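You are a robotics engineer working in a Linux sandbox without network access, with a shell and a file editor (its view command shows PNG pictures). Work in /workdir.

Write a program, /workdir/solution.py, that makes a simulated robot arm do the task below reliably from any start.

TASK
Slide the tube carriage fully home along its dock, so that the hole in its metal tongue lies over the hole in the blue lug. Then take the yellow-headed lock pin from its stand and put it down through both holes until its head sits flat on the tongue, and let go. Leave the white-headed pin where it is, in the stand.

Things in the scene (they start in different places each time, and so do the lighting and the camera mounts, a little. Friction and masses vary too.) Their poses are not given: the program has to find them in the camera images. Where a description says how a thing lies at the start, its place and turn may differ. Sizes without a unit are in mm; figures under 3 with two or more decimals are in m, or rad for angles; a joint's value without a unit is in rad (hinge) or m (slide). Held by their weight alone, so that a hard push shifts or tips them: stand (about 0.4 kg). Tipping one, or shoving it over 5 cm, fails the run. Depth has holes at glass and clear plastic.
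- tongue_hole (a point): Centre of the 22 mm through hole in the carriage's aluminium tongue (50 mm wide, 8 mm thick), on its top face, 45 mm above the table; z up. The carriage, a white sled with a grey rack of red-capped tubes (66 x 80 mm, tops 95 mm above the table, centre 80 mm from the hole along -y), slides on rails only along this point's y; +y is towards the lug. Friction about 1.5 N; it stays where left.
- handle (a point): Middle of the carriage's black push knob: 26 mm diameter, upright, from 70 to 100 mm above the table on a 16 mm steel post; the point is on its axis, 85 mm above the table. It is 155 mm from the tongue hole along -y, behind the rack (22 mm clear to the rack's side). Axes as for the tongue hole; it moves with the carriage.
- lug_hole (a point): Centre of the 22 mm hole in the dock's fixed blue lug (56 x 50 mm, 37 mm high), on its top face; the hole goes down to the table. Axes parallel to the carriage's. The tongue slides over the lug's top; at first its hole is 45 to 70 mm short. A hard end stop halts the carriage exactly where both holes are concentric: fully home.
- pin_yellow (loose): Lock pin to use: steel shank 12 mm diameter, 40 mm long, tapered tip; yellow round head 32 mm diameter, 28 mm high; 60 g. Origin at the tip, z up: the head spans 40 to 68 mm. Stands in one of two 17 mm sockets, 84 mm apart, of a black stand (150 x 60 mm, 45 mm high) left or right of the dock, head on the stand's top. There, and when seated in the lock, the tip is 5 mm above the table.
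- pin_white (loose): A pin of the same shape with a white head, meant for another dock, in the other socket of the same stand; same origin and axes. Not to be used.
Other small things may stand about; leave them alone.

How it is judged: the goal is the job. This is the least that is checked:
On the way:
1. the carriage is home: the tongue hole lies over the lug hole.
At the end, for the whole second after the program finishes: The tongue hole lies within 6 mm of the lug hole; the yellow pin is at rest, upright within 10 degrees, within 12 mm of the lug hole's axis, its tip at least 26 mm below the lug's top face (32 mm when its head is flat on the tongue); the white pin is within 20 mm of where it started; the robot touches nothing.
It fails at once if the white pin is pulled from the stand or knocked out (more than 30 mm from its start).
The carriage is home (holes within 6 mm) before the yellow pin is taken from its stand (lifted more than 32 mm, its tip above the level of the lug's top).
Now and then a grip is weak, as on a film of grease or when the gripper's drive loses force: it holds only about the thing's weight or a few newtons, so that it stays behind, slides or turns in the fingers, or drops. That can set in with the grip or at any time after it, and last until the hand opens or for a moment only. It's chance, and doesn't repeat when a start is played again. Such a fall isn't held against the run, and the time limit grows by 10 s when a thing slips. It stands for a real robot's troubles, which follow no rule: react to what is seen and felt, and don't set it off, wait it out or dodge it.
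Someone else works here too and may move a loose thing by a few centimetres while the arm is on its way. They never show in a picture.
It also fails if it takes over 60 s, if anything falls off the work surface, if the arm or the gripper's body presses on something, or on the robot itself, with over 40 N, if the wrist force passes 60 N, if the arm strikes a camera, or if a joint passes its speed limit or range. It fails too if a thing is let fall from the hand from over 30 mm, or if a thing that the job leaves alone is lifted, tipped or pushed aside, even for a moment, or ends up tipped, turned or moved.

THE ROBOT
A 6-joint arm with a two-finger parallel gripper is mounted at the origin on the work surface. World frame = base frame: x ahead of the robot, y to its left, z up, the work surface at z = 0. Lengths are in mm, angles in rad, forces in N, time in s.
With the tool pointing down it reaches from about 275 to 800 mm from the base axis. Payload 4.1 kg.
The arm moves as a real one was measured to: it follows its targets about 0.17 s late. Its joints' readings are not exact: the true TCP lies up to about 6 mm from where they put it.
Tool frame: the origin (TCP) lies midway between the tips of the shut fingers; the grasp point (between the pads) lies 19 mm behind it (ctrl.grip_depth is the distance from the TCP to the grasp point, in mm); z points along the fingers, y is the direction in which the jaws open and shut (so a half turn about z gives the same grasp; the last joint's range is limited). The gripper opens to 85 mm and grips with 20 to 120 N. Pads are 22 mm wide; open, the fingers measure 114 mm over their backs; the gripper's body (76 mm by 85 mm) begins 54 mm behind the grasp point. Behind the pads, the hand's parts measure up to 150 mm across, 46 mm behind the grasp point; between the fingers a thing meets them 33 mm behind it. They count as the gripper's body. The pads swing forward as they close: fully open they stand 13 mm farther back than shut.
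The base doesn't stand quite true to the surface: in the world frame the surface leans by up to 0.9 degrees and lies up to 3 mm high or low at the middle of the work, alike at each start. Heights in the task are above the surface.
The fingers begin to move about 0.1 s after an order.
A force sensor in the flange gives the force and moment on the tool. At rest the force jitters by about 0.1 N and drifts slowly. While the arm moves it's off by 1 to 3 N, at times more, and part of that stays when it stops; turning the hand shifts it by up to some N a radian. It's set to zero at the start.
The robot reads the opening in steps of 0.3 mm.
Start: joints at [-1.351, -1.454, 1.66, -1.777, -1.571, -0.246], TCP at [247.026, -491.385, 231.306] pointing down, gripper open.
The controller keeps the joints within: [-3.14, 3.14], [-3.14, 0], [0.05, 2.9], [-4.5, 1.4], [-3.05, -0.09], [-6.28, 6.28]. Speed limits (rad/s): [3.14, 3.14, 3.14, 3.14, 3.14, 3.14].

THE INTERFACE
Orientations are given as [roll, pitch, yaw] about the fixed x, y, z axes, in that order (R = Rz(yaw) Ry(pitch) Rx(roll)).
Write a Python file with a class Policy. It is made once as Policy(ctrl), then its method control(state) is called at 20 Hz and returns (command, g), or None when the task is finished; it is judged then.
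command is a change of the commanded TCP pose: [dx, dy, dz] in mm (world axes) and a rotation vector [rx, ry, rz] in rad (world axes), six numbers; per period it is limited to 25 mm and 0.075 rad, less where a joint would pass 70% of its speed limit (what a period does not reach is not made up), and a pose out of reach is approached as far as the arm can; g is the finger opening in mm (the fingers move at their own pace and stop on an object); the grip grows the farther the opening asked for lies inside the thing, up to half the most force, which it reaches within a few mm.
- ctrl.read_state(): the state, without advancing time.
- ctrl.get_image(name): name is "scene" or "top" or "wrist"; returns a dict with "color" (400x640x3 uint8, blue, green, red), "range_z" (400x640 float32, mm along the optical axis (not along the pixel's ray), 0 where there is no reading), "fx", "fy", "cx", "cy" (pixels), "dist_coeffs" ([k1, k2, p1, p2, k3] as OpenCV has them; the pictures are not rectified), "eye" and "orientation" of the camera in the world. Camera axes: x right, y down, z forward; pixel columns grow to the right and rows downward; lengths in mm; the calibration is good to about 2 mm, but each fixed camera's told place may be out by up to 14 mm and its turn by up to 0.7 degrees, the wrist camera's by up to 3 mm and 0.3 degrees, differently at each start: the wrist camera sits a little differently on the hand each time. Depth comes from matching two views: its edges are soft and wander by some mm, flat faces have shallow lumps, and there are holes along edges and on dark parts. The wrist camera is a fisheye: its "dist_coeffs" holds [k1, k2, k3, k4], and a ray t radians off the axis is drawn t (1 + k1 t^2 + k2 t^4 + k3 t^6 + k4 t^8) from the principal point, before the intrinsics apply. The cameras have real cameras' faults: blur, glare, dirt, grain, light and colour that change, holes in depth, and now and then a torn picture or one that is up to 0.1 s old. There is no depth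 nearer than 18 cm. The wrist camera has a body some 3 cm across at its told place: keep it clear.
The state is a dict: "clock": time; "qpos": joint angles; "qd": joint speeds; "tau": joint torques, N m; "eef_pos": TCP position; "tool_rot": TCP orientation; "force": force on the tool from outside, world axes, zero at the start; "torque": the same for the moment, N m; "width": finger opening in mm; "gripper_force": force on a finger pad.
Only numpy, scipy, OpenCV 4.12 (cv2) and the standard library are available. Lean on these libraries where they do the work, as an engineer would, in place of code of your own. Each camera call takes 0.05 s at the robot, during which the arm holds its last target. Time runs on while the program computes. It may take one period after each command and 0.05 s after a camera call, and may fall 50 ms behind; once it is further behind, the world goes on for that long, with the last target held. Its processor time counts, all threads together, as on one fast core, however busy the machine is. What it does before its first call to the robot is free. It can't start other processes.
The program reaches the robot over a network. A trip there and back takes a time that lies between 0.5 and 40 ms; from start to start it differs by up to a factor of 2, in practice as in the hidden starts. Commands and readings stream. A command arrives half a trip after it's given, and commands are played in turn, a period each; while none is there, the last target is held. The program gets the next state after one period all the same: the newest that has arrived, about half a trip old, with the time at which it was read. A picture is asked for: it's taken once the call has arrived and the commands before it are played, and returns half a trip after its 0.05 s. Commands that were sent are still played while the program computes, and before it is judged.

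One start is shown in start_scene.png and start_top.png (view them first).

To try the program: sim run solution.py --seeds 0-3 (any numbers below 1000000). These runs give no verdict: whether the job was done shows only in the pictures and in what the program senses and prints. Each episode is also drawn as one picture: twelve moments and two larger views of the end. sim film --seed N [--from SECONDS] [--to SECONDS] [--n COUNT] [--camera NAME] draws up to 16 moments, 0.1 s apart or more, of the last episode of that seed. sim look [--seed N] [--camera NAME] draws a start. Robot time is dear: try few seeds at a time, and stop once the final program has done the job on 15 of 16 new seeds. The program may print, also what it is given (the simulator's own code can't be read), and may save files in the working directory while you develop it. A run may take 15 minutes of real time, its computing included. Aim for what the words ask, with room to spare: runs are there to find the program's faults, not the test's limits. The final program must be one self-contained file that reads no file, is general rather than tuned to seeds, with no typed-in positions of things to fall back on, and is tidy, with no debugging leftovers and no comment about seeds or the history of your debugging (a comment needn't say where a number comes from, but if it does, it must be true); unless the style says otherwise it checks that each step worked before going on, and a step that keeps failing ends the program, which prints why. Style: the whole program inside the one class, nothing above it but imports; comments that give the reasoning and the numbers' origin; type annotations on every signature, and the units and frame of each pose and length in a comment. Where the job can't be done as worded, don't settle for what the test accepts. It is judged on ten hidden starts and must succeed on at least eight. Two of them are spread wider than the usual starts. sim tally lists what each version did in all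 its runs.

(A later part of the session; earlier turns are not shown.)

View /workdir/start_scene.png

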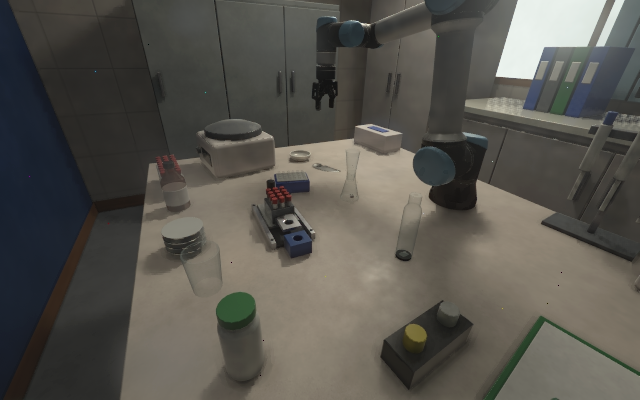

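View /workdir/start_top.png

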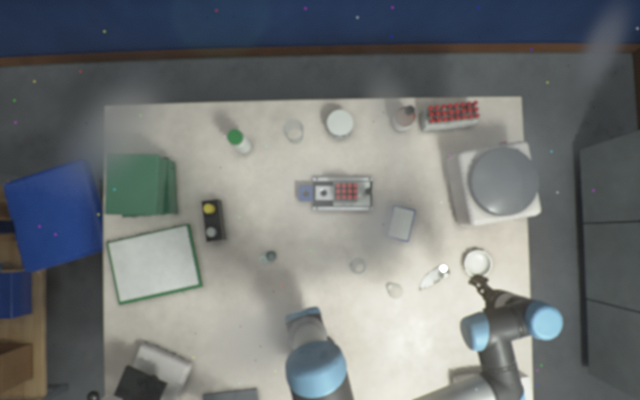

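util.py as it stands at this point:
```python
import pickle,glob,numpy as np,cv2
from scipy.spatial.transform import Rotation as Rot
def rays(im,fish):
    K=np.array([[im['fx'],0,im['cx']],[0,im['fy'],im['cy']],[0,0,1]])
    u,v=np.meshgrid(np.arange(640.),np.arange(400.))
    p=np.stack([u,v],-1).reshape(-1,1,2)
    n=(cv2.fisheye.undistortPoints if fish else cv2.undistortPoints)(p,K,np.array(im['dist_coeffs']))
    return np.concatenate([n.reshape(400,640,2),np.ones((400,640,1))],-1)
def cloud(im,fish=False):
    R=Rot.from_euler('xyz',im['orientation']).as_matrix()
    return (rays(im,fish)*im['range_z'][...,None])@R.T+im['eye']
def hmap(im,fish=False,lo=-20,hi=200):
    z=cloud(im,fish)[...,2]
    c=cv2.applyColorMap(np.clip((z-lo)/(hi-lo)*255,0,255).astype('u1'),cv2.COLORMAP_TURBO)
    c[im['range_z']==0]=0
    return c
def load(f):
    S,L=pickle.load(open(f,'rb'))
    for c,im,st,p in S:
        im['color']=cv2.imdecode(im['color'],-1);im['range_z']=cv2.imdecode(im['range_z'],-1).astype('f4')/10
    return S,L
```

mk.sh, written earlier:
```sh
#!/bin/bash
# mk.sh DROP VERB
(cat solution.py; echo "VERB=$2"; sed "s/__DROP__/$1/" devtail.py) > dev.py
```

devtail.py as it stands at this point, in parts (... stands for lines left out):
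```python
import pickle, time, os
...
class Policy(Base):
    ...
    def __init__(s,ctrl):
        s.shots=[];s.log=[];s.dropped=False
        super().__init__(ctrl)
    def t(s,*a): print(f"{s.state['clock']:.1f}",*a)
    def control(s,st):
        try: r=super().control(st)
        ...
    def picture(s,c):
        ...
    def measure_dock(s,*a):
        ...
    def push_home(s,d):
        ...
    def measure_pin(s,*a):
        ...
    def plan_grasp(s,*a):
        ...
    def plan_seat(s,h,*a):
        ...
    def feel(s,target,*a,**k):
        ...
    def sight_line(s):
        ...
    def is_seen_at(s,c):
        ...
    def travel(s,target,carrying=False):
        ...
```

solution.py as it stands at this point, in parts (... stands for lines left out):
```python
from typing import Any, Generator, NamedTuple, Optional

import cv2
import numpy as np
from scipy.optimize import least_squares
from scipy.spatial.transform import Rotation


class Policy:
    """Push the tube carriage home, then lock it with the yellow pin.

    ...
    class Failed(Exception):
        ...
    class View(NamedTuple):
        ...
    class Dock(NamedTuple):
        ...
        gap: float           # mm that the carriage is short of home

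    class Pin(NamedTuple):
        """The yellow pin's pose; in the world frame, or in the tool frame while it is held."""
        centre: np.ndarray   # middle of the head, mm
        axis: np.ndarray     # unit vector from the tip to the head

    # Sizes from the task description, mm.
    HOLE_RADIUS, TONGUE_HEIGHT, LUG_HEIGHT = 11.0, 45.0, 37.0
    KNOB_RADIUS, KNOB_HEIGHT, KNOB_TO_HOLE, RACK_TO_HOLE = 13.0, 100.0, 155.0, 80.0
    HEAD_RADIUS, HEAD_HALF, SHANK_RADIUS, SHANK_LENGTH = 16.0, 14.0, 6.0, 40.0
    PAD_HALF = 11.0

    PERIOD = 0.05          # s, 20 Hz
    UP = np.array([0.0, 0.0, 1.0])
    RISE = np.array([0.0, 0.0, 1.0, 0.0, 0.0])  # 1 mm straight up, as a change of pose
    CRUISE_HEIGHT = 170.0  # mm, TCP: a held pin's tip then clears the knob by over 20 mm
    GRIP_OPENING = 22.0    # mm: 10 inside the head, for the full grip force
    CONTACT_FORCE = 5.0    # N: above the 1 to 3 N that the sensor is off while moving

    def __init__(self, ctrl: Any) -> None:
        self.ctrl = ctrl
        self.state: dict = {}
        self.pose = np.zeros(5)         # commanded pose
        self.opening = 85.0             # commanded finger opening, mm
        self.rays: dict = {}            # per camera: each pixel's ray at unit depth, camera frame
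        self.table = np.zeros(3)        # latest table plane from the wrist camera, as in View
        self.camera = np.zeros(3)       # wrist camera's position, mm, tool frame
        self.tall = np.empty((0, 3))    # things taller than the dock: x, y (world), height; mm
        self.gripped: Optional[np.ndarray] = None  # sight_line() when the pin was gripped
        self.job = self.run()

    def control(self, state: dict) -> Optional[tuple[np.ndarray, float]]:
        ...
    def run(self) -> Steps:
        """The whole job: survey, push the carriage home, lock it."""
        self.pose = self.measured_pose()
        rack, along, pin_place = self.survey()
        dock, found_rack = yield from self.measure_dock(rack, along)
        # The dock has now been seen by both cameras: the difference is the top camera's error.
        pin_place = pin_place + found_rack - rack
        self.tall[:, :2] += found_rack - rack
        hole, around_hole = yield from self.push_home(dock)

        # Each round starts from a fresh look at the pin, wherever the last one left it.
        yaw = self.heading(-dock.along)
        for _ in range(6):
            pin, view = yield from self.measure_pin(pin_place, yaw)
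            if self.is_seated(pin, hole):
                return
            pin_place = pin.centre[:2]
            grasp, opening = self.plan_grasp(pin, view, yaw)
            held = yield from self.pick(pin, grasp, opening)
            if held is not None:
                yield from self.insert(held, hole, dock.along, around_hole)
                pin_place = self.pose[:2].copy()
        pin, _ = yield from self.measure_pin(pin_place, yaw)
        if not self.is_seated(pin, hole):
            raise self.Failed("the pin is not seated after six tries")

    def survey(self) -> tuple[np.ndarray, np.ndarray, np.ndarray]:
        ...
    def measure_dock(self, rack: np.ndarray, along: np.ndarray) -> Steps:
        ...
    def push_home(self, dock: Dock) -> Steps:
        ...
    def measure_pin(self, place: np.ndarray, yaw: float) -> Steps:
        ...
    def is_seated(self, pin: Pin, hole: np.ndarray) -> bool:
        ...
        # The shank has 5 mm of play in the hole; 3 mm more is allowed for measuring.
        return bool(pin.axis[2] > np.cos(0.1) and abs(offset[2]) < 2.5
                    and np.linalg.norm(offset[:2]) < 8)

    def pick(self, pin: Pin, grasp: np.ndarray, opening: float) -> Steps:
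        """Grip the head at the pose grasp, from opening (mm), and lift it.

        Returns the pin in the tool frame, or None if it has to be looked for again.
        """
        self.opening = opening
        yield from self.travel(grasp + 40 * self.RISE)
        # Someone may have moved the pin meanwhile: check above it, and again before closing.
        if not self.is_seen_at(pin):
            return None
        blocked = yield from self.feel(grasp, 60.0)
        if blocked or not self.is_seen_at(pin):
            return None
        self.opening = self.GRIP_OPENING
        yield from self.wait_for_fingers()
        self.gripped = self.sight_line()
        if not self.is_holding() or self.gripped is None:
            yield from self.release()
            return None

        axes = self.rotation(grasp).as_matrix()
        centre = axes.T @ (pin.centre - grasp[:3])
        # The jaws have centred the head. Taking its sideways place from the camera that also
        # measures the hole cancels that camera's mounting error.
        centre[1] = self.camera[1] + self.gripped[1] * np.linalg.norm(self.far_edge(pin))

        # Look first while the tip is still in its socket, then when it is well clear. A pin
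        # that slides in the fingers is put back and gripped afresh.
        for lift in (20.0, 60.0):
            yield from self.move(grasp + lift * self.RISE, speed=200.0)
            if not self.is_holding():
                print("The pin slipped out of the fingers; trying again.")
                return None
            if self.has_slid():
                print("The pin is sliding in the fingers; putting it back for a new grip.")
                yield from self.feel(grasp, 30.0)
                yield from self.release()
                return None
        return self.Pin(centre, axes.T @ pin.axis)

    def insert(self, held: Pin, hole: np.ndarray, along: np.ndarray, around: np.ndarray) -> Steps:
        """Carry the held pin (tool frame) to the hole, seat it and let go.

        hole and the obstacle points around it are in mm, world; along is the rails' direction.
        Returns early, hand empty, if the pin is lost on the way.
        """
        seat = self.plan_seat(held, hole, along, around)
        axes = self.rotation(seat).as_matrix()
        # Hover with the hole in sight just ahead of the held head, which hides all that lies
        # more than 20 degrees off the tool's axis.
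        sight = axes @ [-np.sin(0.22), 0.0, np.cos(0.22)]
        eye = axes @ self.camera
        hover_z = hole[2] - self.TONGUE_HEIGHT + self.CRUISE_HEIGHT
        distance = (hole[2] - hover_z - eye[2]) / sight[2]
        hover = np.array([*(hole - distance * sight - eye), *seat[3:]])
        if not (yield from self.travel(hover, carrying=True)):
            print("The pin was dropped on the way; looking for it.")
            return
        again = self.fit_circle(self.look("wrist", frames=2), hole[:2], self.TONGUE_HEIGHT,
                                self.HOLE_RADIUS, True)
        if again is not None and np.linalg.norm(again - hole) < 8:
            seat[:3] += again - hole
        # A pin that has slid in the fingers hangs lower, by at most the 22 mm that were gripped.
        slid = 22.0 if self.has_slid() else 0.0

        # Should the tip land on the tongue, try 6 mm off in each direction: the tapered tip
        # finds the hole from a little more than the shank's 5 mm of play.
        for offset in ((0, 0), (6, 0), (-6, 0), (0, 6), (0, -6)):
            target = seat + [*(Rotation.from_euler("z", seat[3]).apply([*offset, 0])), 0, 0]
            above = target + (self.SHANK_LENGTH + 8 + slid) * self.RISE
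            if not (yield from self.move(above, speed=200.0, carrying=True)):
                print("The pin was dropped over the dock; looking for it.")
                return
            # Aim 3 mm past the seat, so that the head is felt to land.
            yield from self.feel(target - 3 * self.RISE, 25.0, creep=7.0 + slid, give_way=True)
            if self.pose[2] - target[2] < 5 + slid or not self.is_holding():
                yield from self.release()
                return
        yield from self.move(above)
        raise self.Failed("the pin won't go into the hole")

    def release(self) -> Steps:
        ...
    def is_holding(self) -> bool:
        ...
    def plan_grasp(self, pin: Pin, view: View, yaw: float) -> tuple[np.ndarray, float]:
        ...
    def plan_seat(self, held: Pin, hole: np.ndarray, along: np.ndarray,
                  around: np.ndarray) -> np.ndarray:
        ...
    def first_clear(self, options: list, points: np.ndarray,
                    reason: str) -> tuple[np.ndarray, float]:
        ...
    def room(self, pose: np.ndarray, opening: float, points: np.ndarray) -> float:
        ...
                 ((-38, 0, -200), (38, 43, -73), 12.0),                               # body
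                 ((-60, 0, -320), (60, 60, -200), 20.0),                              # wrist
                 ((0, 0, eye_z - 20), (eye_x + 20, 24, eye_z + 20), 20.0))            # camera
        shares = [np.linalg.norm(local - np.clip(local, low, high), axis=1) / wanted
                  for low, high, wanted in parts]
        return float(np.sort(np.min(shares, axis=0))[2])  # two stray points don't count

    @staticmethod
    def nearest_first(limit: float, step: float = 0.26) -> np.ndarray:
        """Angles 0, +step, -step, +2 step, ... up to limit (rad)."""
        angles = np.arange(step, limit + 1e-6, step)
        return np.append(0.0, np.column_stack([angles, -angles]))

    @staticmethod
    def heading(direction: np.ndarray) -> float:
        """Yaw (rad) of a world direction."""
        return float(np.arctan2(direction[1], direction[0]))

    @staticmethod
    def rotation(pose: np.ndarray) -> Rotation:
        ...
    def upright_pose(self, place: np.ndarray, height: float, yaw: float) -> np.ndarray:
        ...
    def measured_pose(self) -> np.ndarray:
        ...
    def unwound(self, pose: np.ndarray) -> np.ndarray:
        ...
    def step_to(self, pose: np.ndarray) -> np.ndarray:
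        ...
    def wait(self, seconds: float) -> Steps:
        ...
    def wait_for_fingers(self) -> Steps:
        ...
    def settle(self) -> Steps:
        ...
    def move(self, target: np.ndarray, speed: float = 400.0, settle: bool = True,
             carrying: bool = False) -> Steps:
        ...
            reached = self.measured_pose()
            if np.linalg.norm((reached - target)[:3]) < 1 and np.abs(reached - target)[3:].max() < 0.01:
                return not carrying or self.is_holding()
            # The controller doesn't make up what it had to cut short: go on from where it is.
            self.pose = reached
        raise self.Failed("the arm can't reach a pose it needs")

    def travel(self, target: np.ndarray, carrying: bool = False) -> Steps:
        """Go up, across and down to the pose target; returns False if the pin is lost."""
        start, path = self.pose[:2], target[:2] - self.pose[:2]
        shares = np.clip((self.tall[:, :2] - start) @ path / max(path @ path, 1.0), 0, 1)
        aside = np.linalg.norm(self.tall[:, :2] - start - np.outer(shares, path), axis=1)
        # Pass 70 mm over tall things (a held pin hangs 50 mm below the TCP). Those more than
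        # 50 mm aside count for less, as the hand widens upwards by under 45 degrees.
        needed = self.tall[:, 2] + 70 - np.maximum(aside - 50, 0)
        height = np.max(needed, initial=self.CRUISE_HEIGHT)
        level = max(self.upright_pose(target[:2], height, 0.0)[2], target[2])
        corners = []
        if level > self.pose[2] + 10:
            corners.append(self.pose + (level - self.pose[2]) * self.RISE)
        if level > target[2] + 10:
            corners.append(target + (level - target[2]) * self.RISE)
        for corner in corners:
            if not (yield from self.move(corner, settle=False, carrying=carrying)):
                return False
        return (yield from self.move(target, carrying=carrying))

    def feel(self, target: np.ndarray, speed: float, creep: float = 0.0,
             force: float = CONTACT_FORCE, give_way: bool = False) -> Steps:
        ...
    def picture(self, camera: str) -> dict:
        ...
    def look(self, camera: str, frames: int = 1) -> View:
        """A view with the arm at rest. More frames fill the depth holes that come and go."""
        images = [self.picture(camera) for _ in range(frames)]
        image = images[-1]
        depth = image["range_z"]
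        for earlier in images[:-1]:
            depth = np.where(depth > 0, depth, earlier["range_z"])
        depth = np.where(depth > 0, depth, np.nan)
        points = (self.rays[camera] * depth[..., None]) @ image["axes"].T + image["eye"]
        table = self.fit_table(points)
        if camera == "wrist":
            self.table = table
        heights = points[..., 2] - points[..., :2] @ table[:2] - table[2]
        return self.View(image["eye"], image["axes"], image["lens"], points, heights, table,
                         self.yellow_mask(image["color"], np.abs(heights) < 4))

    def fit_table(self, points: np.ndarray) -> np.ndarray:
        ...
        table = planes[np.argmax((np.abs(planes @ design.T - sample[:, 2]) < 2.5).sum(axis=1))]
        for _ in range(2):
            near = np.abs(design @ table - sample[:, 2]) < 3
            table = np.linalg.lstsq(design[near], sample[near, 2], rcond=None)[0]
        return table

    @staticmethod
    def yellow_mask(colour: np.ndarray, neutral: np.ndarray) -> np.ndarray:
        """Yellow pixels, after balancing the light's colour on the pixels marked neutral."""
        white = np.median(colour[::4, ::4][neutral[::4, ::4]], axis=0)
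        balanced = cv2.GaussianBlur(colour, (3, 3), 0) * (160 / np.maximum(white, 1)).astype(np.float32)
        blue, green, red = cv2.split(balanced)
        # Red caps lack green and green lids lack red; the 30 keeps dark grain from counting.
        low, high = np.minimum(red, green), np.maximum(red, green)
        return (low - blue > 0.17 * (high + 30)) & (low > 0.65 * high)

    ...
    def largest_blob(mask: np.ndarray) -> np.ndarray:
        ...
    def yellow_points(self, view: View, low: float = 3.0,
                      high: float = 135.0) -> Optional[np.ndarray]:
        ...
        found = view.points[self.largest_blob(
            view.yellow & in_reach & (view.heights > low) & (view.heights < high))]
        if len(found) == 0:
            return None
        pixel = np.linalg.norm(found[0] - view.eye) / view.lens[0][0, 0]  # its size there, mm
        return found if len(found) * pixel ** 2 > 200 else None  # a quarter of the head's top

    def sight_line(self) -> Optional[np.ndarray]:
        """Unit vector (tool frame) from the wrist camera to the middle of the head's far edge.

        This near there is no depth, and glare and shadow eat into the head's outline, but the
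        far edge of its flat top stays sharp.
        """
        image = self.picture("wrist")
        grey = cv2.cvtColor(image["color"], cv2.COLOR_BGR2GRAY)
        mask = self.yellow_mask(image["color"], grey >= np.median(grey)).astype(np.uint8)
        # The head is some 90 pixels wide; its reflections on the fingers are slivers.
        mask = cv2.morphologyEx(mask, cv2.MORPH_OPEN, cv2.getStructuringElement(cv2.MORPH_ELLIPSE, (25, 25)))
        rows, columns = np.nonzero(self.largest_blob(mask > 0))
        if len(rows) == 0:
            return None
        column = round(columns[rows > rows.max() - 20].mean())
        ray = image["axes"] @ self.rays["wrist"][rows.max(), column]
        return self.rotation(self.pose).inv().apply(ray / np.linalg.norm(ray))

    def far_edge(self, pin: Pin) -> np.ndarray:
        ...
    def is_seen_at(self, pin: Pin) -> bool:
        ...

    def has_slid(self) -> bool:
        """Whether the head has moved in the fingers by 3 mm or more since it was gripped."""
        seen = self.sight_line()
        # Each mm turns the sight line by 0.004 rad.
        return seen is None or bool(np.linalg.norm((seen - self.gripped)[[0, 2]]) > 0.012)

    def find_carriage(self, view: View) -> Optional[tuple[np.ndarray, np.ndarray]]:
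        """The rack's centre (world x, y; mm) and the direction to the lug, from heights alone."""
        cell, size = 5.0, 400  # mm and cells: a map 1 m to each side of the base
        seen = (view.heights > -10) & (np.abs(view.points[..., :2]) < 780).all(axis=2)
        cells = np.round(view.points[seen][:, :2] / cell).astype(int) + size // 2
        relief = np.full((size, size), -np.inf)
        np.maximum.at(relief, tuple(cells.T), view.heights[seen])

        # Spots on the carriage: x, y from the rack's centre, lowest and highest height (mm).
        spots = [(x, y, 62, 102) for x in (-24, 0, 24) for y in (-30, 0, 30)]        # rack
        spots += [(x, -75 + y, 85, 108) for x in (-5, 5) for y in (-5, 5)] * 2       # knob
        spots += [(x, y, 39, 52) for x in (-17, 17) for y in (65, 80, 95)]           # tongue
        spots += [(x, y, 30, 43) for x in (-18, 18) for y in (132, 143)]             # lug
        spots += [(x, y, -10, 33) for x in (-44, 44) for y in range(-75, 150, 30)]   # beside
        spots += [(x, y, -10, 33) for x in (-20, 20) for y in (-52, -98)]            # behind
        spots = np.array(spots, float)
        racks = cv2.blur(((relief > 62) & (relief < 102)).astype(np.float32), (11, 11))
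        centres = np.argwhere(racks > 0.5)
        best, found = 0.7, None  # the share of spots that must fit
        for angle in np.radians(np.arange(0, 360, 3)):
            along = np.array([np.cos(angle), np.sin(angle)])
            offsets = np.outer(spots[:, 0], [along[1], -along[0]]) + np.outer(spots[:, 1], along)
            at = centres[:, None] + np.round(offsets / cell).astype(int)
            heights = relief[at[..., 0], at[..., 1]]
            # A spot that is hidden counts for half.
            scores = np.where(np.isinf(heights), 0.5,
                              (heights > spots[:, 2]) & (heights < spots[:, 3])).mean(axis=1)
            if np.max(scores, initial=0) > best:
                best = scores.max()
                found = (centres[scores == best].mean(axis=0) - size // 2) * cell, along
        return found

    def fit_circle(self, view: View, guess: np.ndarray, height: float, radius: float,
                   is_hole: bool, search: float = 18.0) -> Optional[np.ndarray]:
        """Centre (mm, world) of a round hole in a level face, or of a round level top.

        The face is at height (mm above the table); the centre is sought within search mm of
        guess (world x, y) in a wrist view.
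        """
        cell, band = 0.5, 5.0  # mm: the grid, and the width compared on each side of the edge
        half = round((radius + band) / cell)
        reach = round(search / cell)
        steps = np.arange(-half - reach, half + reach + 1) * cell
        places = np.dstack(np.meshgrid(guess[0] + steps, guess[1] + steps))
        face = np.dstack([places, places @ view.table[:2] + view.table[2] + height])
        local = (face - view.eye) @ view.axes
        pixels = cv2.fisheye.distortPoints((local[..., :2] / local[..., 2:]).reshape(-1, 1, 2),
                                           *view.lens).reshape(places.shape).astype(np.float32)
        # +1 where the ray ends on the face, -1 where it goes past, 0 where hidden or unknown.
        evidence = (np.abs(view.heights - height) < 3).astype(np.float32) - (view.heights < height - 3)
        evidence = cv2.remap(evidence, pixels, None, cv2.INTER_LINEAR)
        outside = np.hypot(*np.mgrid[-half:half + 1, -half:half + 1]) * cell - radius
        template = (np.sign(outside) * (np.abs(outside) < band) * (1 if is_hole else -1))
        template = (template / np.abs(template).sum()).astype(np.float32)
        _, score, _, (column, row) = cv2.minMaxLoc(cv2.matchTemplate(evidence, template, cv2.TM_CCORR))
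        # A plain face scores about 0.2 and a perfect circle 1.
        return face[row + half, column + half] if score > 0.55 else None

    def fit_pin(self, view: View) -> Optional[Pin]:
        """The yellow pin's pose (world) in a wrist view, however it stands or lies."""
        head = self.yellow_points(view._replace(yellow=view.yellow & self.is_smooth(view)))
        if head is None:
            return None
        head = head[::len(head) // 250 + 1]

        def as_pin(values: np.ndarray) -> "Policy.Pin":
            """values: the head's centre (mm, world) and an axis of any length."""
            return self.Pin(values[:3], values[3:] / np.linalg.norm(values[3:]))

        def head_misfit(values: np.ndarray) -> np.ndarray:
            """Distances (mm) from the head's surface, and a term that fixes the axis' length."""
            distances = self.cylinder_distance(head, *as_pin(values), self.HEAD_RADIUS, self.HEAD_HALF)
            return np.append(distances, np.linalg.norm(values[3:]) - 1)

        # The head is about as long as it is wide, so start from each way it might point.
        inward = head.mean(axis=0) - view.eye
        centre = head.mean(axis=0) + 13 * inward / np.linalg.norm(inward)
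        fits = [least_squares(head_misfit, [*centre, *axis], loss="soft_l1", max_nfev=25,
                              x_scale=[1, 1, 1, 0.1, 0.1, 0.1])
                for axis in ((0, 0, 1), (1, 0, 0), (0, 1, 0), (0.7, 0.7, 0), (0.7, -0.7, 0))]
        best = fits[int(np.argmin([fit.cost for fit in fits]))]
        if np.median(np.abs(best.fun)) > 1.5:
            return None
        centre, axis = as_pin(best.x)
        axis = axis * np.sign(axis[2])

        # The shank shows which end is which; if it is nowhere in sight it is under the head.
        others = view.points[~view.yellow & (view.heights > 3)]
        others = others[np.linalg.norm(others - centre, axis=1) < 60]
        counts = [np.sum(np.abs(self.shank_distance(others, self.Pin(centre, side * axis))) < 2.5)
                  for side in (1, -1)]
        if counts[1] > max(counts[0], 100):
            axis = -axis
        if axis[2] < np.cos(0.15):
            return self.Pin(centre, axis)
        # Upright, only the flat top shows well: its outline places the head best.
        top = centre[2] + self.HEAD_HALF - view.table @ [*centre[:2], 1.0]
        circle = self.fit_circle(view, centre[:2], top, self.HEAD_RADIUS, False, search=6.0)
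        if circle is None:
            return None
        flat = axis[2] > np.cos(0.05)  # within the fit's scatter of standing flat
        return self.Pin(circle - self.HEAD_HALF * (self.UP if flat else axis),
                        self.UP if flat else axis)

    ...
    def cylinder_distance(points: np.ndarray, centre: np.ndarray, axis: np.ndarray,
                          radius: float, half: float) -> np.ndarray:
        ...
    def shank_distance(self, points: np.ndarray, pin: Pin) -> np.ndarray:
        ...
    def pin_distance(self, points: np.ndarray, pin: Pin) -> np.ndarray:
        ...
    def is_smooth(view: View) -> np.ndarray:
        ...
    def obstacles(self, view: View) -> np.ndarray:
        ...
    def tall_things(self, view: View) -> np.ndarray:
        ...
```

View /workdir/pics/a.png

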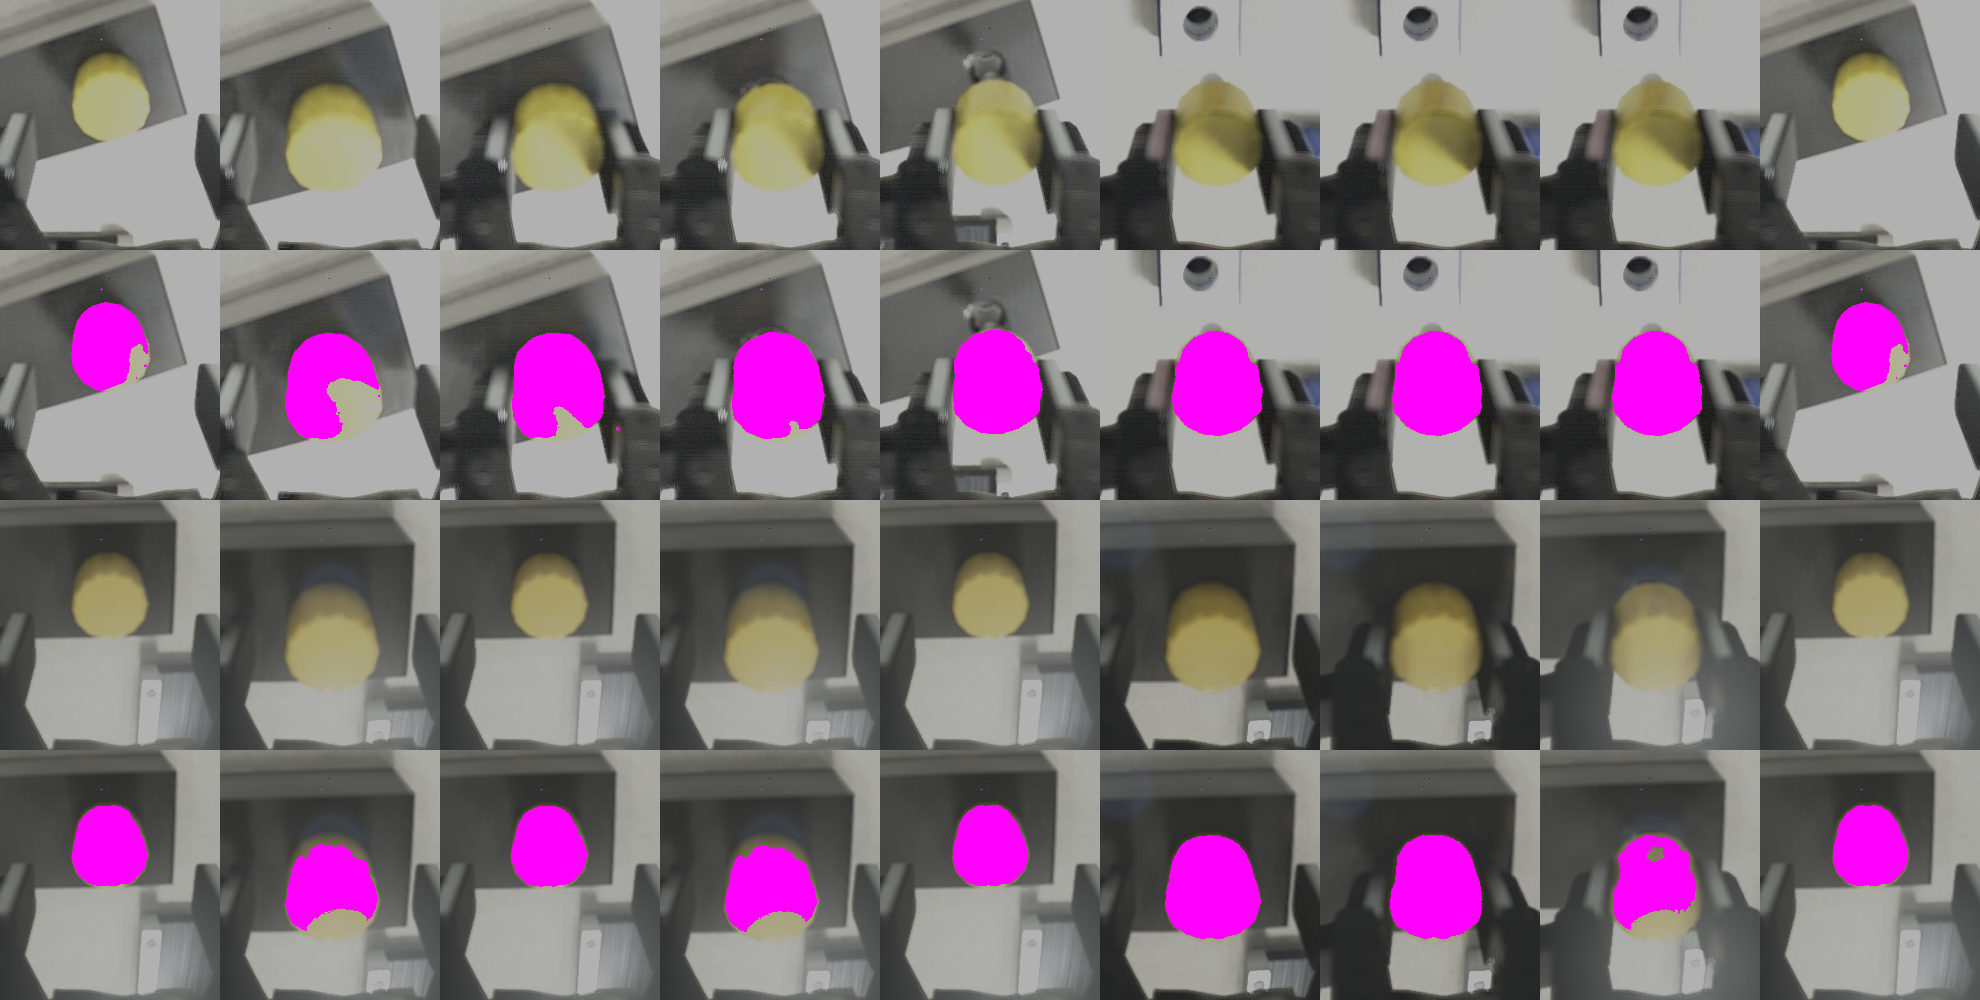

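```bash
cd /workdir; python3 - <<'E'
s=open('solution.py').read()
def rep(a,b):
    global s
    assert s.count(a)==1,a
    s=s.replace(a,b)
i=s.index('    def sight_line(');j=s.index('    def find_carriage(')
s=s[:i]+'''    def head_shift(self, pin: Pin) -> Optional[np.ndarray]:
        """How far the head appears from where pin (tool frame) has it; None if it isn't near.

        The shift is across the line of sight (mm, tool frame). This near there is no depth, and
        glare washes out patches of the colour, so the head's whole outline is matched.
        """
        image = self.picture("wrist")
        to_camera = image["axes"].T @ self.rotation(self.measured_pose()).as_matrix()
        angles = np.linspace(0, 2 * np.pi, 24, endpoint=False)
        rim = self.HEAD_RADIUS * np.column_stack([np.cos(angles), np.sin(angles)]) @ null_space([pin.axis]).T
        rims = np.vstack([pin.centre + end * self.HEAD_HALF * pin.axis + rim for end in (1, -1)])
        local = (np.vstack([pin.centre, rims]) - self.camera) @ to_camera.T
        pixels = np.round(self.project(local, image["lens"])).astype(np.int32)

        band, reach = 9, 45  # pixels: compared on each side of the outline; searched (some 15 mm)
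        corner = pixels.min(axis=0) - band
        width, height = pixels.max(axis=0) + band + 1 - corner
        shape = cv2.fillConvexPoly(np.zeros((height, width), np.float32), cv2.convexHull(pixels - corner), 1)
        disc = cv2.getStructuringElement(cv2.MORPH_ELLIPSE, (2 * band + 1, 2 * band + 1))
        inside, outside = shape - cv2.erode(shape, disc), cv2.dilate(shape, disc) - shape
        grey = cv2.cvtColor(image["color"], cv2.COLOR_BGR2GRAY)
        yellow = np.clip(self.yellowness(image["color"], grey >= np.median(grey)) / self.YELLOW, 0, 1)
        window = cv2.getRectSubPix(yellow, (int(width) + 2 * reach, int(height) + 2 * reach),
                                   (corner[0] + (width - 1) / 2, corner[1] + (height - 1) / 2))
        scores = cv2.matchTemplate(window, inside / inside.sum() - outside / outside.sum(), cv2.TM_CCORR)
        _, score, _, best = cv2.minMaxLoc(scores)
        if score < 0.35:  # a perfect outline scores 1
            return None
        column, row = np.clip(pixels[0] + best - reach, 0, np.array(grey.shape[::-1]) - 1)
        ray = to_camera.T @ self.rays["wrist"][row, column]
        expected = pin.centre - self.camera
        return ray * np.linalg.norm(expected) / np.linalg.norm(ray) - expected

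    def in_tool_frame(self, pin: Pin) -> Pin:
        """A world pin as it lies in the tool frame now."""
        to_tool = self.rotation(self.pose).inv()
        return self.Pin(to_tool.apply(pin.centre - self.pose[:3]), to_tool.apply(pin.axis))

    def is_seen_at(self, pin: Pin) -> bool:
        """Whether the wrist camera shows the head within 6 mm of where pin (world) has it."""
        shift = self.head_shift(self.in_tool_frame(pin))
        return shift is not None and bool(np.linalg.norm(shift) < 6)

    @staticmethod
    def has_slid(shift: Optional[np.ndarray], grip: Grip) -> bool:
        """Whether a head_shift (mm, tool frame) shows that the head has moved along the pads."""
        # The camera looks 28 degrees off the tool's axis: 3 mm of sliding shows as 1.4 mm.
        return shift is None or bool(np.linalg.norm((shift - grip.shift)[[0, 2]]) > 1.4)

    @staticmethod
    def project(local: np.ndarray, lens: tuple) -> np.ndarray:
        """Wrist camera pixels (column, row) of points in its own frame (mm)."""
        flat = local[..., :2] / local[..., 2:]
        return cv2.fisheye.distortPoints(flat.reshape(-1, 1, 2), *lens).reshape(flat.shape)

'''+s[j:]
rep('''        local = (face - view.eye) @ view.axes
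        pixels = cv2.fisheye.distortPoints((local[..., :2] / local[..., 2:]).reshape(-1, 1, 2),
                                           *view.lens).reshape(places.shape).astype(np.float32)
''','''        pixels = self.project((face - view.eye) @ view.axes, view.lens).astype(np.float32)
''')
rep("from scipy.optimize","from scipy.linalg import null_space\nfrom scipy.optimize")
i=s.index('    def yellow_mask(');j=s.index('    @staticmethod\n    def largest_blob')
s=s[:i]+'''    def yellowness(colour: np.ndarray, neutral: np.ndarray) -> np.ndarray:
        """Per pixel, 0 for grey to near 1, with the light's colour taken from the neutral pixels."""
        white = np.median(colour[::4, ::4][neutral[::4, ::4]], axis=0)
        balanced = cv2.GaussianBlur(colour, (3, 3), 0) * (160 / np.maximum(white, 1)).astype(np.float32)
        blue, green, red = cv2.split(balanced)
        # Red caps lack green and green lids lack red; the 30 keeps dark grain from counting.
        low, high = np.minimum(red, green), np.maximum(red, green)
        return (low - blue) / (high + 30) * (low > 0.65 * high)

'''+s[j:]
rep('self.yellow_mask(image["color"], np.abs(heights) < 4))','self.yellowness(image["color"], np.abs(heights) < 4) > self.YELLOW)')
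rep('''    def __init__(''','''    YELLOW = 0.14          # yellowness: the head shows 0.3 to 0.5, and about half that in glare

    def __init__(''')
s=s.replace("while moving\n\n    YELLOW","while moving\n    YELLOW")
rep('''    # Sizes from the task''','''    class Grip(NamedTuple):
        """The pin as it was gripped."""
        pin: "Policy.Pin"    # tool frame
        shift: np.ndarray    # what head_shift gave for it then, mm, tool frame

    # Sizes from the task''')
rep("        self.gripped: Optional[np.ndarray] = None  # sight_line() when the pin was gripped\n","")
i=s.index('        self.gripped = self.sight_line()');j=s.index('        # Look first while')
s=s[:i]+'''        held = self.in_tool_frame(pin)
        grip = self.Grip(held, self.head_shift(held))
        if not self.is_holding() or grip.shift is None:
            yield from self.release()
            return None

'''+s[j:]
rep("            if self.has_slid():","            if self.has_slid(self.head_shift(held), grip):")
rep("        return self.Pin(centre, axes.T @ pin.axis)\n\n    def insert(self, held: Pin,","        return grip\n\n    def insert(self, grip: Grip,")
rep("Returns the pin in the tool frame, or None if it has","Returns the Grip, or None if the pin has")
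rep("Carry the held pin (tool frame) to the hole","Carry the gripped pin to the hole")
rep("seat = self.plan_seat(held, hole","seat = self.plan_seat(grip.pin, hole")
rep('''            held = yield from self.pick(pin, grasp, opening)
            if held is not None:
                yield from self.insert(held,''','''            grip = yield from self.pick(pin, grasp, opening)
            if grip is not None:
                yield from self.insert(grip,''')
rep('''        # A pin that has slid''','''        shift = self.head_shift(grip.pin)
        if shift is not None:
            # The jaws have centred the head. Taking its sideways place from the camera that
            # also measured the hole cancels that camera's mounting error.
            seat[:3] -= axes[:, 1] * shift[1]
        # A pin that has slid''')
rep("if self.has_slid() else","if self.has_slid(shift, grip) else")
rep("self.HEAD_RADIUS, False, search=6.0)","self.HEAD_RADIUS, False, search=12.0)")
open('solution.py','w').write(s)
s=open('devtail.py').read()
i=s.index('    def sight_line(');j=s.index('    def travel(')
s=s[:i]+'''    def head_shift(s,pin):
        r=super().head_shift(pin)
        s.sh=getattr(s,'sh',[])+[f"{s.state['clock']:.1f}:{None if r is None else r.round(1)} w{s.state['width']:.0f} f{s.state['gripper_force']:.0f}"]
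        return r
'''+s[j:]
rep("def t(s,*a): print(","def t(s,*a):\n        if getattr(s,'sh',0): print('     ',' | '.join(s.sh));s.sh=[]\n        print(")
open('devtail.py','w').write(s)
E
cat > t5.py <<'E'
from util import *
from solution import Policy
import sys,time
class C:
    def get_image(s,n): return s.im
for f in sorted(glob.glob('data/r_*')):
  S,L=load(f);c=C();p=Policy(c);print(f);held=None
  for cam,im,st,pose in S:
    if cam!='wrist' or st['clock']<12: continue
    c.im=im;p.state=st;p.pose=pose
    if st['width']>80:
        v=p.look('wrist');pin=p.fit_pin(v);Y=p.yellowness(im['color'],abs(v.heights)<4);top=abs(v.heights-73)<2
        print('  Y head',np.percentile(Y[top&(np.linalg.norm(v.points-pin.centre,axis=2)<20)],[2,50]).round(2),'table',np.percentile(Y[v.heights<4],99.9).round(2));continue
    if st['width']>40 or held is None: held=p.in_tool_frame(pin)
    t=time.time();r=p.head_shift(held);print(round(st['clock'],1),round(st['width']),r.round(1),round(time.time()-t,3))
E
python3 t5.py; python3 -c "
from util import *
S,L=load('data/r_1799214218.01.pkl')
for st,p,o in L:
    if 22.8<st['clock']<25.2 or 16.6<st['clock']<18.9: print(round(st['clock'],2),st['eef_pos'].round(1),st['force'].round(1),round(st['width'],1),round(st['gripper_force']))
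"
```

```text
data/r_1799214218.01.pkl
  Y head [0.22 0.27] table 0.05
  Y head [0.22 0.27] table 0.05
15.2 60 [-0.5 -0.2 -0.2] 0.007
16.4 60 [ 0.   0.2 -0. ] 0.009
17.0 30 [-0.   1.8 -0.1] 0.006
17.8 30 [0.3 2.3 0.1] 0.007
18.9 30 [1.9 2.  0.9] 0.006
21.5 30 [1.2 2.3 0.6] 0.006
21.5 30 [1.2 2.3 0.5] 0.005
21.5 30 [1.2 2.3 0.5] 0.006
  Y head [0.17 0.29] table 0.05
  Y head [0.16 0.3 ] table 0.05
data/r_1799214221.81.pkl
  Y head [0.27 0.31] table 0.01
  Y head [0.27 0.31] table 0.01
14.5 60 [-0.2  0.3 -0.1] 0.006
15.7 60 [0.5 0.2 0.2] 0.006
16.3 30 [0.1 1.2 0. ] 0.007
17.1 30 [0.4 1.3 0.2] 0.006
18.1 30 [0.1 0.9 0. ] 0.006
20.8 30 [-0.2  1.3 -0.2] 0.006
20.8 30 [-0.3  1.3 -0.2] 0.008
20.8 30 [-0.3  0.9 -0.2] 0.006
  Y head [0.23 0.31] table 0.01
  Y head [0.23 0.31] table 0.01
data/r_1799214223.58.pkl
  Y head [0.32 0.36] table 0.01
  Y head [0.32 0.36] table 0.01
16.0 60 [-0.  -0.1 -0. ] 0.006
17.1 60 [0.3 0.1 0.2] 0.006
17.7 30 [0.3 1.1 0.1] 0.008
18.6 30 [0.6 0.8 0.3] 0.006
19.6 30 [0.3 1.2 0.1] 0.006
22.9 30 [-0.   1.2 -0.1] 0.005
22.9 30 [ 0.   1.2 -0. ] 0.006
22.9 30 [ 0.   1.2 -0. ] 0.005
  Y head [0.25 0.35] table 0.12
  Y head [0.26 0.35] table 0.12
data/r_1799214247.00.pkl
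  Y head [0.27 0.32] table 0.03
  Y head [0.26 0.32] table 0.02
13.8 60 [-0.2  0.2 -0.1] 0.008
15.0 60 [-0.2 -0.3 -0.1] 0.007
  Y head [0.26 0.32] table 0.03
  Y head [0.27 0.32] table 0.02
17.7 60 [-1.3 -0.1 -0.5] 0.009
18.9 60 [-0.7 -0.5 -0.4] 0.006
  Y head [0.26 0.32] table 0.03
  Y head [0.25 0.32] table 0.03
21.7 60 [-0.5  0.2 -0.2] 0.006
22.8 60 [-0.1  0.1 -0. ] 0.009
23.4 30 [-0.1  1.4 -0.1] 0.006
24.3 30 [-0.1  1.5 -0.1] 0.006
  Y head [0.26 0.32] table 0.03
  Y head [0.26 0.32] table 0.03
28.7 60 [-0.4  0.3 -0.2] 0.008
29.9 60 [-0.3  0.2 -0.2] 0.006
  Y head [0.26 0.32] table 0.03
  Y head [0.26 0.33] table 0.03
32.7 60 [-0.4 -1.1 -0.1] 0.008
33.8 60 [ 0.1 -0.9  0.1] 0.007
34.4 30 [-0.3  1.4 -0.2] 0.006
35.3 30 [ 0.1  1.6 -0. ] 0.007
36.3 30 [ 0.1  1.6 -0. ] 0.006
  Y head [0.26 0.32] table 0.02
  Y head [0.26 0.32] table 0.02
42.1 60 [-0.3  0.  -0.1] 0.008
43.3 60 [ 0.1 -0.1  0.1] 0.005
43.8 30 [0.1 1.2 0. ] 0.006
44.7 30 [0.1 1.  0. ] 0.006
  Y head [0.27 0.32] table 0.03
  Y head [0.26 0.31] table 0.02
16.62 [ 435.  -201.1   57.7] [ 4.7 -2.8 -0.3] 56.5 0
16.68 [ 435.  -201.1   57.7] [ 4.8 -2.8 -0.2] 49.3 0
16.73 [ 435.  -201.1   57.7] [ 4.8 -2.7 -0.5] 41.8 0
16.77 [ 435.  -201.1   57.7] [ 6.4 -3.1  0.5] 34.3 1
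16.82 [ 435.2 -201.3   58.1] [ 3.4 -1.8  7.1] 30.0 59
16.88 [ 435.2 -201.3   58. ] [ 4.3 -2.4  5.1] 30.0 59
16.93 [ 435.2 -201.3   58. ] [ 4.4 -2.7  5.2] 30.0 59
16.98 [ 435.2 -201.3   58. ] [ 4.2 -2.7  5.2] 30.0 59
17.09 [ 435.2 -201.3   58. ] [ 4.3 -2.7  5.3] 30.0 59
17.14 [ 435.2 -201.2   58.1] [ 5.5 -3.   1.6] 30.0 59
17.19 [ 435.  -201.1   58.4] [ 4.9 -2.9 -1.8] 30.0 59
17.24 [ 434.9 -201.    59.5] [ 4.6 -3.4 -1.8] 30.0 59
17.29 [ 434.8 -201.    61.8] [ 4.8 -3.4 -2.1] 30.0 59
17.34 [ 434.9 -201.    64.9] [ 4.8 -3.6 -2.3] 30.0 59
17.39 [ 434.9 -201.    68.3] [ 5.3 -3.7 -1.5] 30.0 59
17.44 [ 435.  -201.1   71.6] [ 4.2 -4.1 -1.7] 30.0 59
17.49 [ 435.1 -201.1   74. ] [ 4.7 -3.9 -1.8] 30.0 59
17.54 [ 435.1 -201.1   75.6] [ 4.6 -3.2 -1.9] 30.0 59
17.59 [ 435.  -201.1   76.5] [ 4.3 -2.8 -2.5] 30.0 59
17.64 [ 435.  -201.1   77. ] [ 4.5 -3.2 -2.7] 30.0 59
17.69 [ 435.  -201.1   77.3] [ 4.  -3.  -2.6] 30.0 59
17.74 [ 435.  -201.1   77.5] [ 3.7 -2.9 -2.2] 30.0 59
17.79 [ 435.  -201.1   77.6] [ 3.9 -2.8 -2.3] 30.0 59
17.84 [ 435.  -201.1   77.6] [ 4.  -2.5 -2.3] 30.0 59
17.96 [ 434.9 -201.    77.6] [ 4.2 -2.8 -2.5] 30.0 59
18.01 [ 434.9 -201.    77.7] [ 4.2 -2.7 -2.2] 30.0 59
18.06 [ 434.9 -201.    78.3] [ 4.5 -2.5 -2.4] 30.9 31
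18.11 [ 434.8 -201.    79.9] [ 4.6 -2.8 -2.5] 31.5 8
18.16 [ 434.8 -201.    83. ] [ 4.6 -2.9 -2.7] 31.5 6
18.21 [ 434.8 -201.    87.3] [ 3.4 -3.3 -2.7] 29.6 61
18.26 [ 434.9 -201.    92.7] [ 4.5 -3.4 -1.7] 29.6 61
18.31 [ 435.  -201.1   98.5] [ 4.5 -3.9 -1.4] 29.6 61
18.36 [ 435.1 -201.2  104.2] [ 4.5 -3.2 -0. ] 29.6 61
18.41 [ 435.1 -201.2  109. ] [ 4.7 -3.2 -0.4] 29.6 61
18.46 [ 435.2 -201.2  112.6] [ 5.1 -3.3 -0.3] 29.6 61
18.51 [ 435.1 -201.2  114.8] [ 4.7 -2.9 -0.5] 29.6 61
18.56 [ 435.1 -201.1  116.1] [ 4.2 -3.  -0.5] 29.6 61
18.61 [ 435.  -201.1  116.8] [ 4.5 -3.1 -1.4] 29.6 61
18.66 [ 435.  -201.1  117.2] [ 4.8 -2.7 -2. ] 29.6 61
18.71 [ 435.  -201.1  117.4] [ 4.5 -2.6 -1.5] 29.6 61
18.76 [ 435.  -201.1  117.5] [ 4.3 -2.7 -1.7] 29.6 61
18.81 [ 435.  -201.1  117.6] [ 4.7 -2.7 -1.6] 29.6 61
18.86 [ 435.  -201.1  117.6] [ 4.5 -2.6 -1.7] 29.6 61
22.82 [581.8 155.3 105. ] [ 5.1 -2.4 -1.4] 29.6 61
22.88 [581.8 155.3 104.8] [ 4.8 -2.5 -0.9] 29.6 61
22.93 [581.8 155.3 104.3] [ 5.  -2.9 -0.6] 29.6 61
22.98 [581.8 155.3 103.5] [ 4.9 -3.3 -0.6] 29.6 61
23.02 [581.8 155.3 102.5] [ 4.5 -3.5 -0.6] 29.6 61
23.07 [581.8 155.3 101.4] [ 4.9 -4.2 -0.2] 29.6 61
23.12 [581.8 155.3 100.3] [ 4.4 -3.4 -0.2] 29.6 61
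23.18 [581.8 155.3  99. ] [ 4.1 -2.7 -1.5] 29.6 61
23.23 [581.8 155.3  97.8] [ 3.8 -2.1 -0.5] 29.6 61
23.27 [581.8 155.3  96.6] [ 4.3 -2.5 -1.3] 29.6 61
23.32 [581.8 155.3  95.3] [ 4.8 -2.6 -1.1] 29.6 61
23.38 [581.8 155.3  94.1] [ 4.6 -2.6 -0.8] 29.6 61
23.43 [581.8 155.3  92.8] [ 5.  -2.8 -0.6] 29.6 61
23.48 [581.8 155.3  91.6] [ 4.8 -2.9 -0.7] 29.6 61
23.52 [581.8 155.3  90.4] [ 4.9 -2.7 -0.8] 29.6 61
23.57 [581.8 155.3  89.1] [ 5.2 -3.5 -0.9] 29.6 61
23.62 [581.8 155.3  87.9] [ 4.9 -3.7 -1.4] 29.6 61
23.68 [581.8 155.3  86.6] [ 3.6 -3.6 -0.4] 29.6 61
23.73 [581.8 155.3  85.4] [ 4.5 -3.6 -0.5] 29.6 61
23.77 [581.8 155.3  84.1] [ 4.6 -3.  -0.6] 29.6 61
23.82 [581.8 155.3  82.8] [ 5.4 -2.8 -0.7] 29.6 61
23.88 [581.8 155.3  81.6] [ 4.8 -3.1 -0.2] 29.6 61
23.93 [581.8 155.3  80.4] [ 5.  -3.1 -1.3] 29.6 61
23.98 [581.8 155.3  79.1] [ 4.4 -3.1 -1.6] 29.6 61
24.02 [581.8 155.3  77.8] [ 5.  -2.6 -1.5] 29.6 61
24.07 [581.8 155.3  76.6] [ 5.3 -2.8 -2.5] 29.6 61
24.12 [581.8 155.3  75.4] [ 5.3 -3.  -1.2] 29.6 61
24.18 [581.8 155.3  74.1] [ 5.  -3.1 -0.6] 29.6 61
24.23 [581.8 155.3  72.9] [ 5.9 -3.3 -0.2] 29.6 61
24.27 [581.8 155.3  71.6] [ 5.4 -3.3 -0.8] 29.6 61
24.32 [581.8 155.3  70.4] [ 4.9 -3.7  0.3] 29.6 61
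24.38 [581.8 155.3  69.1] [ 5.1 -3.3 -0.2] 29.6 61
24.43 [581.8 155.3  67.9] [ 4.7 -3.6  0.1] 29.6 61
24.48 [581.8 155.3  66.6] [ 3.9 -3.1 -0.7] 29.6 61
24.52 [581.8 155.3  65.4] [ 4.1 -2.7 -0.5] 29.6 61
24.57 [581.8 155.3  64.1] [ 5.2 -2.2 -0.7] 29.6 61
24.62 [581.8 155.3  62.9] [ 5.2 -2.6 -0.6] 29.6 61
24.68 [581.7 155.3  62. ] [ 4.3 -2.4 -0.5] 29.6 61
24.73 [582.  155.3  61.6] [ 1.3 -2.5 10.2] 29.6 62
24.77 [582.3 155.3  61.4] [ 1.  -2.4 14.5] 29.6 62
24.82 [582.5 155.3  61.5] [ 1.6 -2.4 13.3] 29.6 62
24.88 [582.4 155.3  61.6] [ 4.4 -2.4  6.3] 29.6 61
24.93 [582.3 155.3  61.7] [ 4.7 -2.3  3.9] 29.6 61
24.98 [582.2 155.3  61.7] [ 5.  -2.8  2.8] 29.6 61
25.02 [582.1 155.3  61.8] [ 5.1 -2.8  2.1] 29.6 61
25.07 [582.1 155.3  61.8] [ 4.9 -2.9  2. ] 29.6 61
25.12 [582.1 155.3  61.8] [ 4.9 -2.8  1.8] 29.6 61
25.18 [582.  155.3  61.8] [ 4.8 -2.8  1.7] 29.6 61
```

```bash
cd /workdir; rm data/r_*; python3 - <<'E'
s=open('solution.py').read()
def rep(a,b):
    global s
    assert s.count(a)==1,a
    s=s.replace(a,b)
i=s.index('    @staticmethod\n    def has_slid(');j=s.index('    @staticmethod\n    def project(')
s=s[:i]+'''    def slide(self, shift: Optional[np.ndarray], grip: Grip) -> float:
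        """How far (mm) the head has slid along the pads, given its head_shift (mm, tool frame)."""
        if shift is None:
            return self.MOST_SLIDE
        # The camera looks at the head 28 degrees off the tool's axis.
        seen = np.linalg.norm((shift - grip.shift)[[0, 2]])
        return min(float(seen / np.sin(np.radians(28))), self.MOST_SLIDE)

'''+s[j:]
rep("if self.has_slid(self.head_shift(held), grip):","if self.slide(self.head_shift(held), grip) > 4:  # the estimate scatters by 1 to 3 mm")
rep('''        # A pin that has slid in the fingers hangs lower, by at most the 22 mm that were gripped.
        slid = 22.0 if self.has_slid(shift, grip) else 0.0''','''        slid = self.slide(shift, grip)  # the pin hangs this much lower than planned''')
rep('''            if self.pose[2] - target[2] < 5 + slid or''','''            # A tip that lands on the tongue stops the hand a whole shank's length short.
            if self.pose[2] - target[2] < self.MOST_SLIDE + 3 or''')
rep("    CONTACT_FORCE = 5.0 ","    MOST_SLIDE = 22.0      # mm: the length of head that the pads cover\n    CONTACT_FORCE = 5.0 ")
rep("the head shows 0.3 to 0.5, and about half that in glare","measured 0.2 to 0.35 on the head, mostly under 0.05 elsewhere")
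open('solution.py','w').write(s)
E
./mk.sh 1 1; sim run dev.py --seeds 5-8
```

```text
seed 5: ran (40.87 s, 0.33 s of it while the program computed)
  peaks (forces smoothed over 0.04 s; joint_speed as a share of its limit): {'wrist_N': 44.09, 'joint_speed': 0.36}
  printed:
    2.9 dock lug [697.5  35.5  44.1] ang -8 gap 62.5 span 151.6
    6.1   feel False left 0.0 peak 1.6 end [ 0.3  0.6 -0.7]
    9.2   feel True left 6.3 peak 10.8 end [-2.6 -3.2 -0.7]
    12.5 home: hole-lug [0.5 1.5 8.2]
    15.6 pin [496.6 219.9  62.3] [0. 0. 1.] rel hole [-201.4  182.9   10. ] guess off 5.0
    15.6 grasp [496.55 219.93  53.84  -1.71   0.  ] 60.0
          16.9:[-0.9 -0.2 -0.4] w60 f0
    18.1   feel False left 0.0 peak 2.8 end [ 1.   0.1 -1.3]
    The pin is sliding in the fingers; putting it back for a new grip.
          18.1:[-0.4 -0.6 -0.2] w60 f0 | 18.6:[-0.4  1.8 -0.3] w30 f59 | 19.5:[-0.1  1.9 -0.1] w30 f59 | 20.5:[1.9 1.9 0.9] w30 f62
    23.2   feel True left 4.6 peak 48.2 end [1.3 0.4 5.5]
    25.4 pin [494.4 220.2  62.3] [0. 0. 1.] rel hole [-203.6  183.2   10. ] guess off 2.0
    25.4 grasp [494.41 220.15  53.82  -1.71   0.  ] 60.0
          26.7:[-0.5 -0.7 -0.2] w60 f0
    27.9   feel False left 0.0 peak 1.7 end [ 0.2 -0.3 -0.5]
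          27.9:[-0.4 -0.6 -0.2] w60 f0 | 28.4:[-0.1  1.7 -0.1] w30 f59 | 29.3:[-0.1  1.9 -0.1] w30 f59 | 30.3:[-0.1  1.9 -0.1] w30 f59
    30.3 seat [697.97  36.99  57.85  -1.71   0.  ] held [-0.   0.  -8.5]
    31.8 FORCED DROP
    The pin was dropped on the way; looking for it.
    39.2 pin [ 321.9 -107.    18.9] [ 0.41 -0.91  0.05] rel hole [-376.1 -144.   -33.4] guess off 404.0
    Stopped: there is no room to grip the pin where it lies.
    39.2 /workdir/data/r_1799214378.77.pkl
seed 6: ran (24.57 s, 0.24 s of it while the program computed)
  peaks (forces smoothed over 0.04 s; joint_speed as a share of its limit): {'wrist_N': 10.74, 'joint_speed': 0.36}
  printed:
    2.8 dock lug [675.7   7.   48.3] ang -5 gap 66.5 span 151.7
    5.9   feel False left 0.0 peak 1.5 end [ 0.3 -0.6 -0.1]
    8.9   feel True left 8.2 peak 11.3 end [-1.8 -3.  -0.5]
    12.2 home: hole-lug [-0.5  2.   7.9]
    15.0 pin [380.1 360.4  64.3] [0. 0. 1.] rel hole [-295.2  351.4    8.1] guess off 6.0
    15.0 grasp [380.09 360.42  55.84  -1.66   0.  ] 60.0
          16.3:[-0.5  0.2 -0.2] w60 f0
    17.5   feel False left 0.0 peak 1.8 end [ 0.4  0.8 -0.5]
          17.5:[ 0.2 -0.3  0.1] w60 f0 | 18.1:[0.2 1.8 0.1] w30 f59 | 18.9:[0.3 2.2 0. ] w30 f59 | 19.9:[-0.1  2.2 -0.1] w30 f59
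    19.9 seat [675.24   9.01  61.76  -1.66  -0.  ] held [ 0.   0.  -8.5]
    21.6 FORCED DROP
    The pin was dropped on the way; looking for it.
    23.0 pin [636.6  57.6  26.2] [ 0.65 -0.76  0.06] rel hole [-38.6  48.6 -30.1] guess off 11.0
    Stopped: there is no room to grip the pin where it lies.
    23.0 /workdir/data/r_1799214356.21.pkl
seed 7: ran (25.72 s, 0.26 s of it while the program computed)
  peaks (forces smoothed over 0.04 s; joint_speed as a share of its limit): {'wrist_N': 11.0, 'joint_speed': 0.4}
  printed:
    3.0 dock lug [591.3 146.9  45.2] ang -10 gap 64.2 span 153.8
    6.0   feel False left 0.0 peak 1.9 end [-0.5  0.1 -0.8]
    9.2   feel True left 6.1 peak 11.8 end [-0.8 -3.3 -2.8]
    12.3 home: hole-lug [0.5 2.  7.7]
    15.2 pin [ 515.8 -263.1   68.8] [0. 0. 1.] rel hole [ -76.1 -412.    15.9] guess off 7.0
    15.2 grasp [ 515.78 -263.1    60.33   -1.74    0.  ] 60.0
          16.6:[-0.5  0.2 -0.2] w60 f0
    17.7   feel False left 0.0 peak 1.7 end [-0.  -0.3 -0.5]
          17.7:[0.3 0.1 0.1] w60 f0 | 18.3:[ 0.2 -0.   0.1] w30 f60 | 19.2:[0.2 0.1 0.1] w30 f59 | 20.2:[-0.1  0.1 -0.1] w30 f59
    20.2 seat [591.84 148.93  58.4   -1.74   0.  ] held [-0.   0.  -8.5]
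    21.6 FORCED DROP
    The pin was dropped on the way; looking for it.
    24.1 pin [525.3 -40.9  37.4] [-0.16  0.95  0.28] rel hole [ -66.5 -189.9  -15.5] guess off 128.0
    Stopped: there is no room to grip the pin where it lies.
    24.1 /workdir/data/r_1799214357.64.pkl
seed 8: ran (23.85 s, 0.23 s of it while the program computed)
  peaks (forces smoothed over 0.04 s; joint_speed as a share of its limit): {'wrist_N': 11.68, 'joint_speed': 0.35}
  printed:
    3.5 dock lug [469.7 142.8  41.8] ang 9 gap 64.8 span 152.2
    6.5   feel False left 0.0 peak 1.4 end [-0.4  0.1 -0.1]
    9.3   feel True left 8.5 peak 12.6 end [-0.2 -4.4 -2.4]
    12.0 home: hole-lug [0.  2.  8.2]
    13.6 pin [458.7 307.3  63.2] [0. 0. 1.] rel hole [-11.  162.6  13.2] guess off 4.0
    13.6 grasp [458.7  307.35  54.73  -1.41   0.  ] 60.0
          15.0:[-0.9 -0.2 -0.4] w60 f0
    16.1   feel False left 0.0 peak 1.6 end [-0.2  0.1  0.3]
          16.1:[-0.4 -0.6 -0.2] w60 f0 | 16.7:[-0.4 -0.1 -0.2] w30 f60 | 17.6:[-0.4  0.1 -0.2] w30 f59 | 18.6:[-0.4  0.1 -0.2] w30 f59
    18.6 seat [469.72 144.79  55.5   -1.41  -0.  ] held [ 0.   0.  -8.5]
    19.6 FORCED DROP
    The pin was dropped on the way; looking for it.
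    22.2 pin [438.6 260.2  18.1] [ 0.   -0.01 -1.  ] rel hole [-31.1 115.4 -31.9] guess off 107.0
    Stopped: the pin has landed on its head, and the hand can't turn it over.
    22.2 /workdir/data/r_1799214356.73.pkl
seed 5 drawn, picture: /workdir/pics/film_22_5.png
seed 6 drawn, picture: /workdir/pics/film_22_6.png
seed 7 drawn, picture: /workdir/pics/film_22_7.png
seed 8 drawn, picture: /workdir/pics/film_22_8.png
4 run
```

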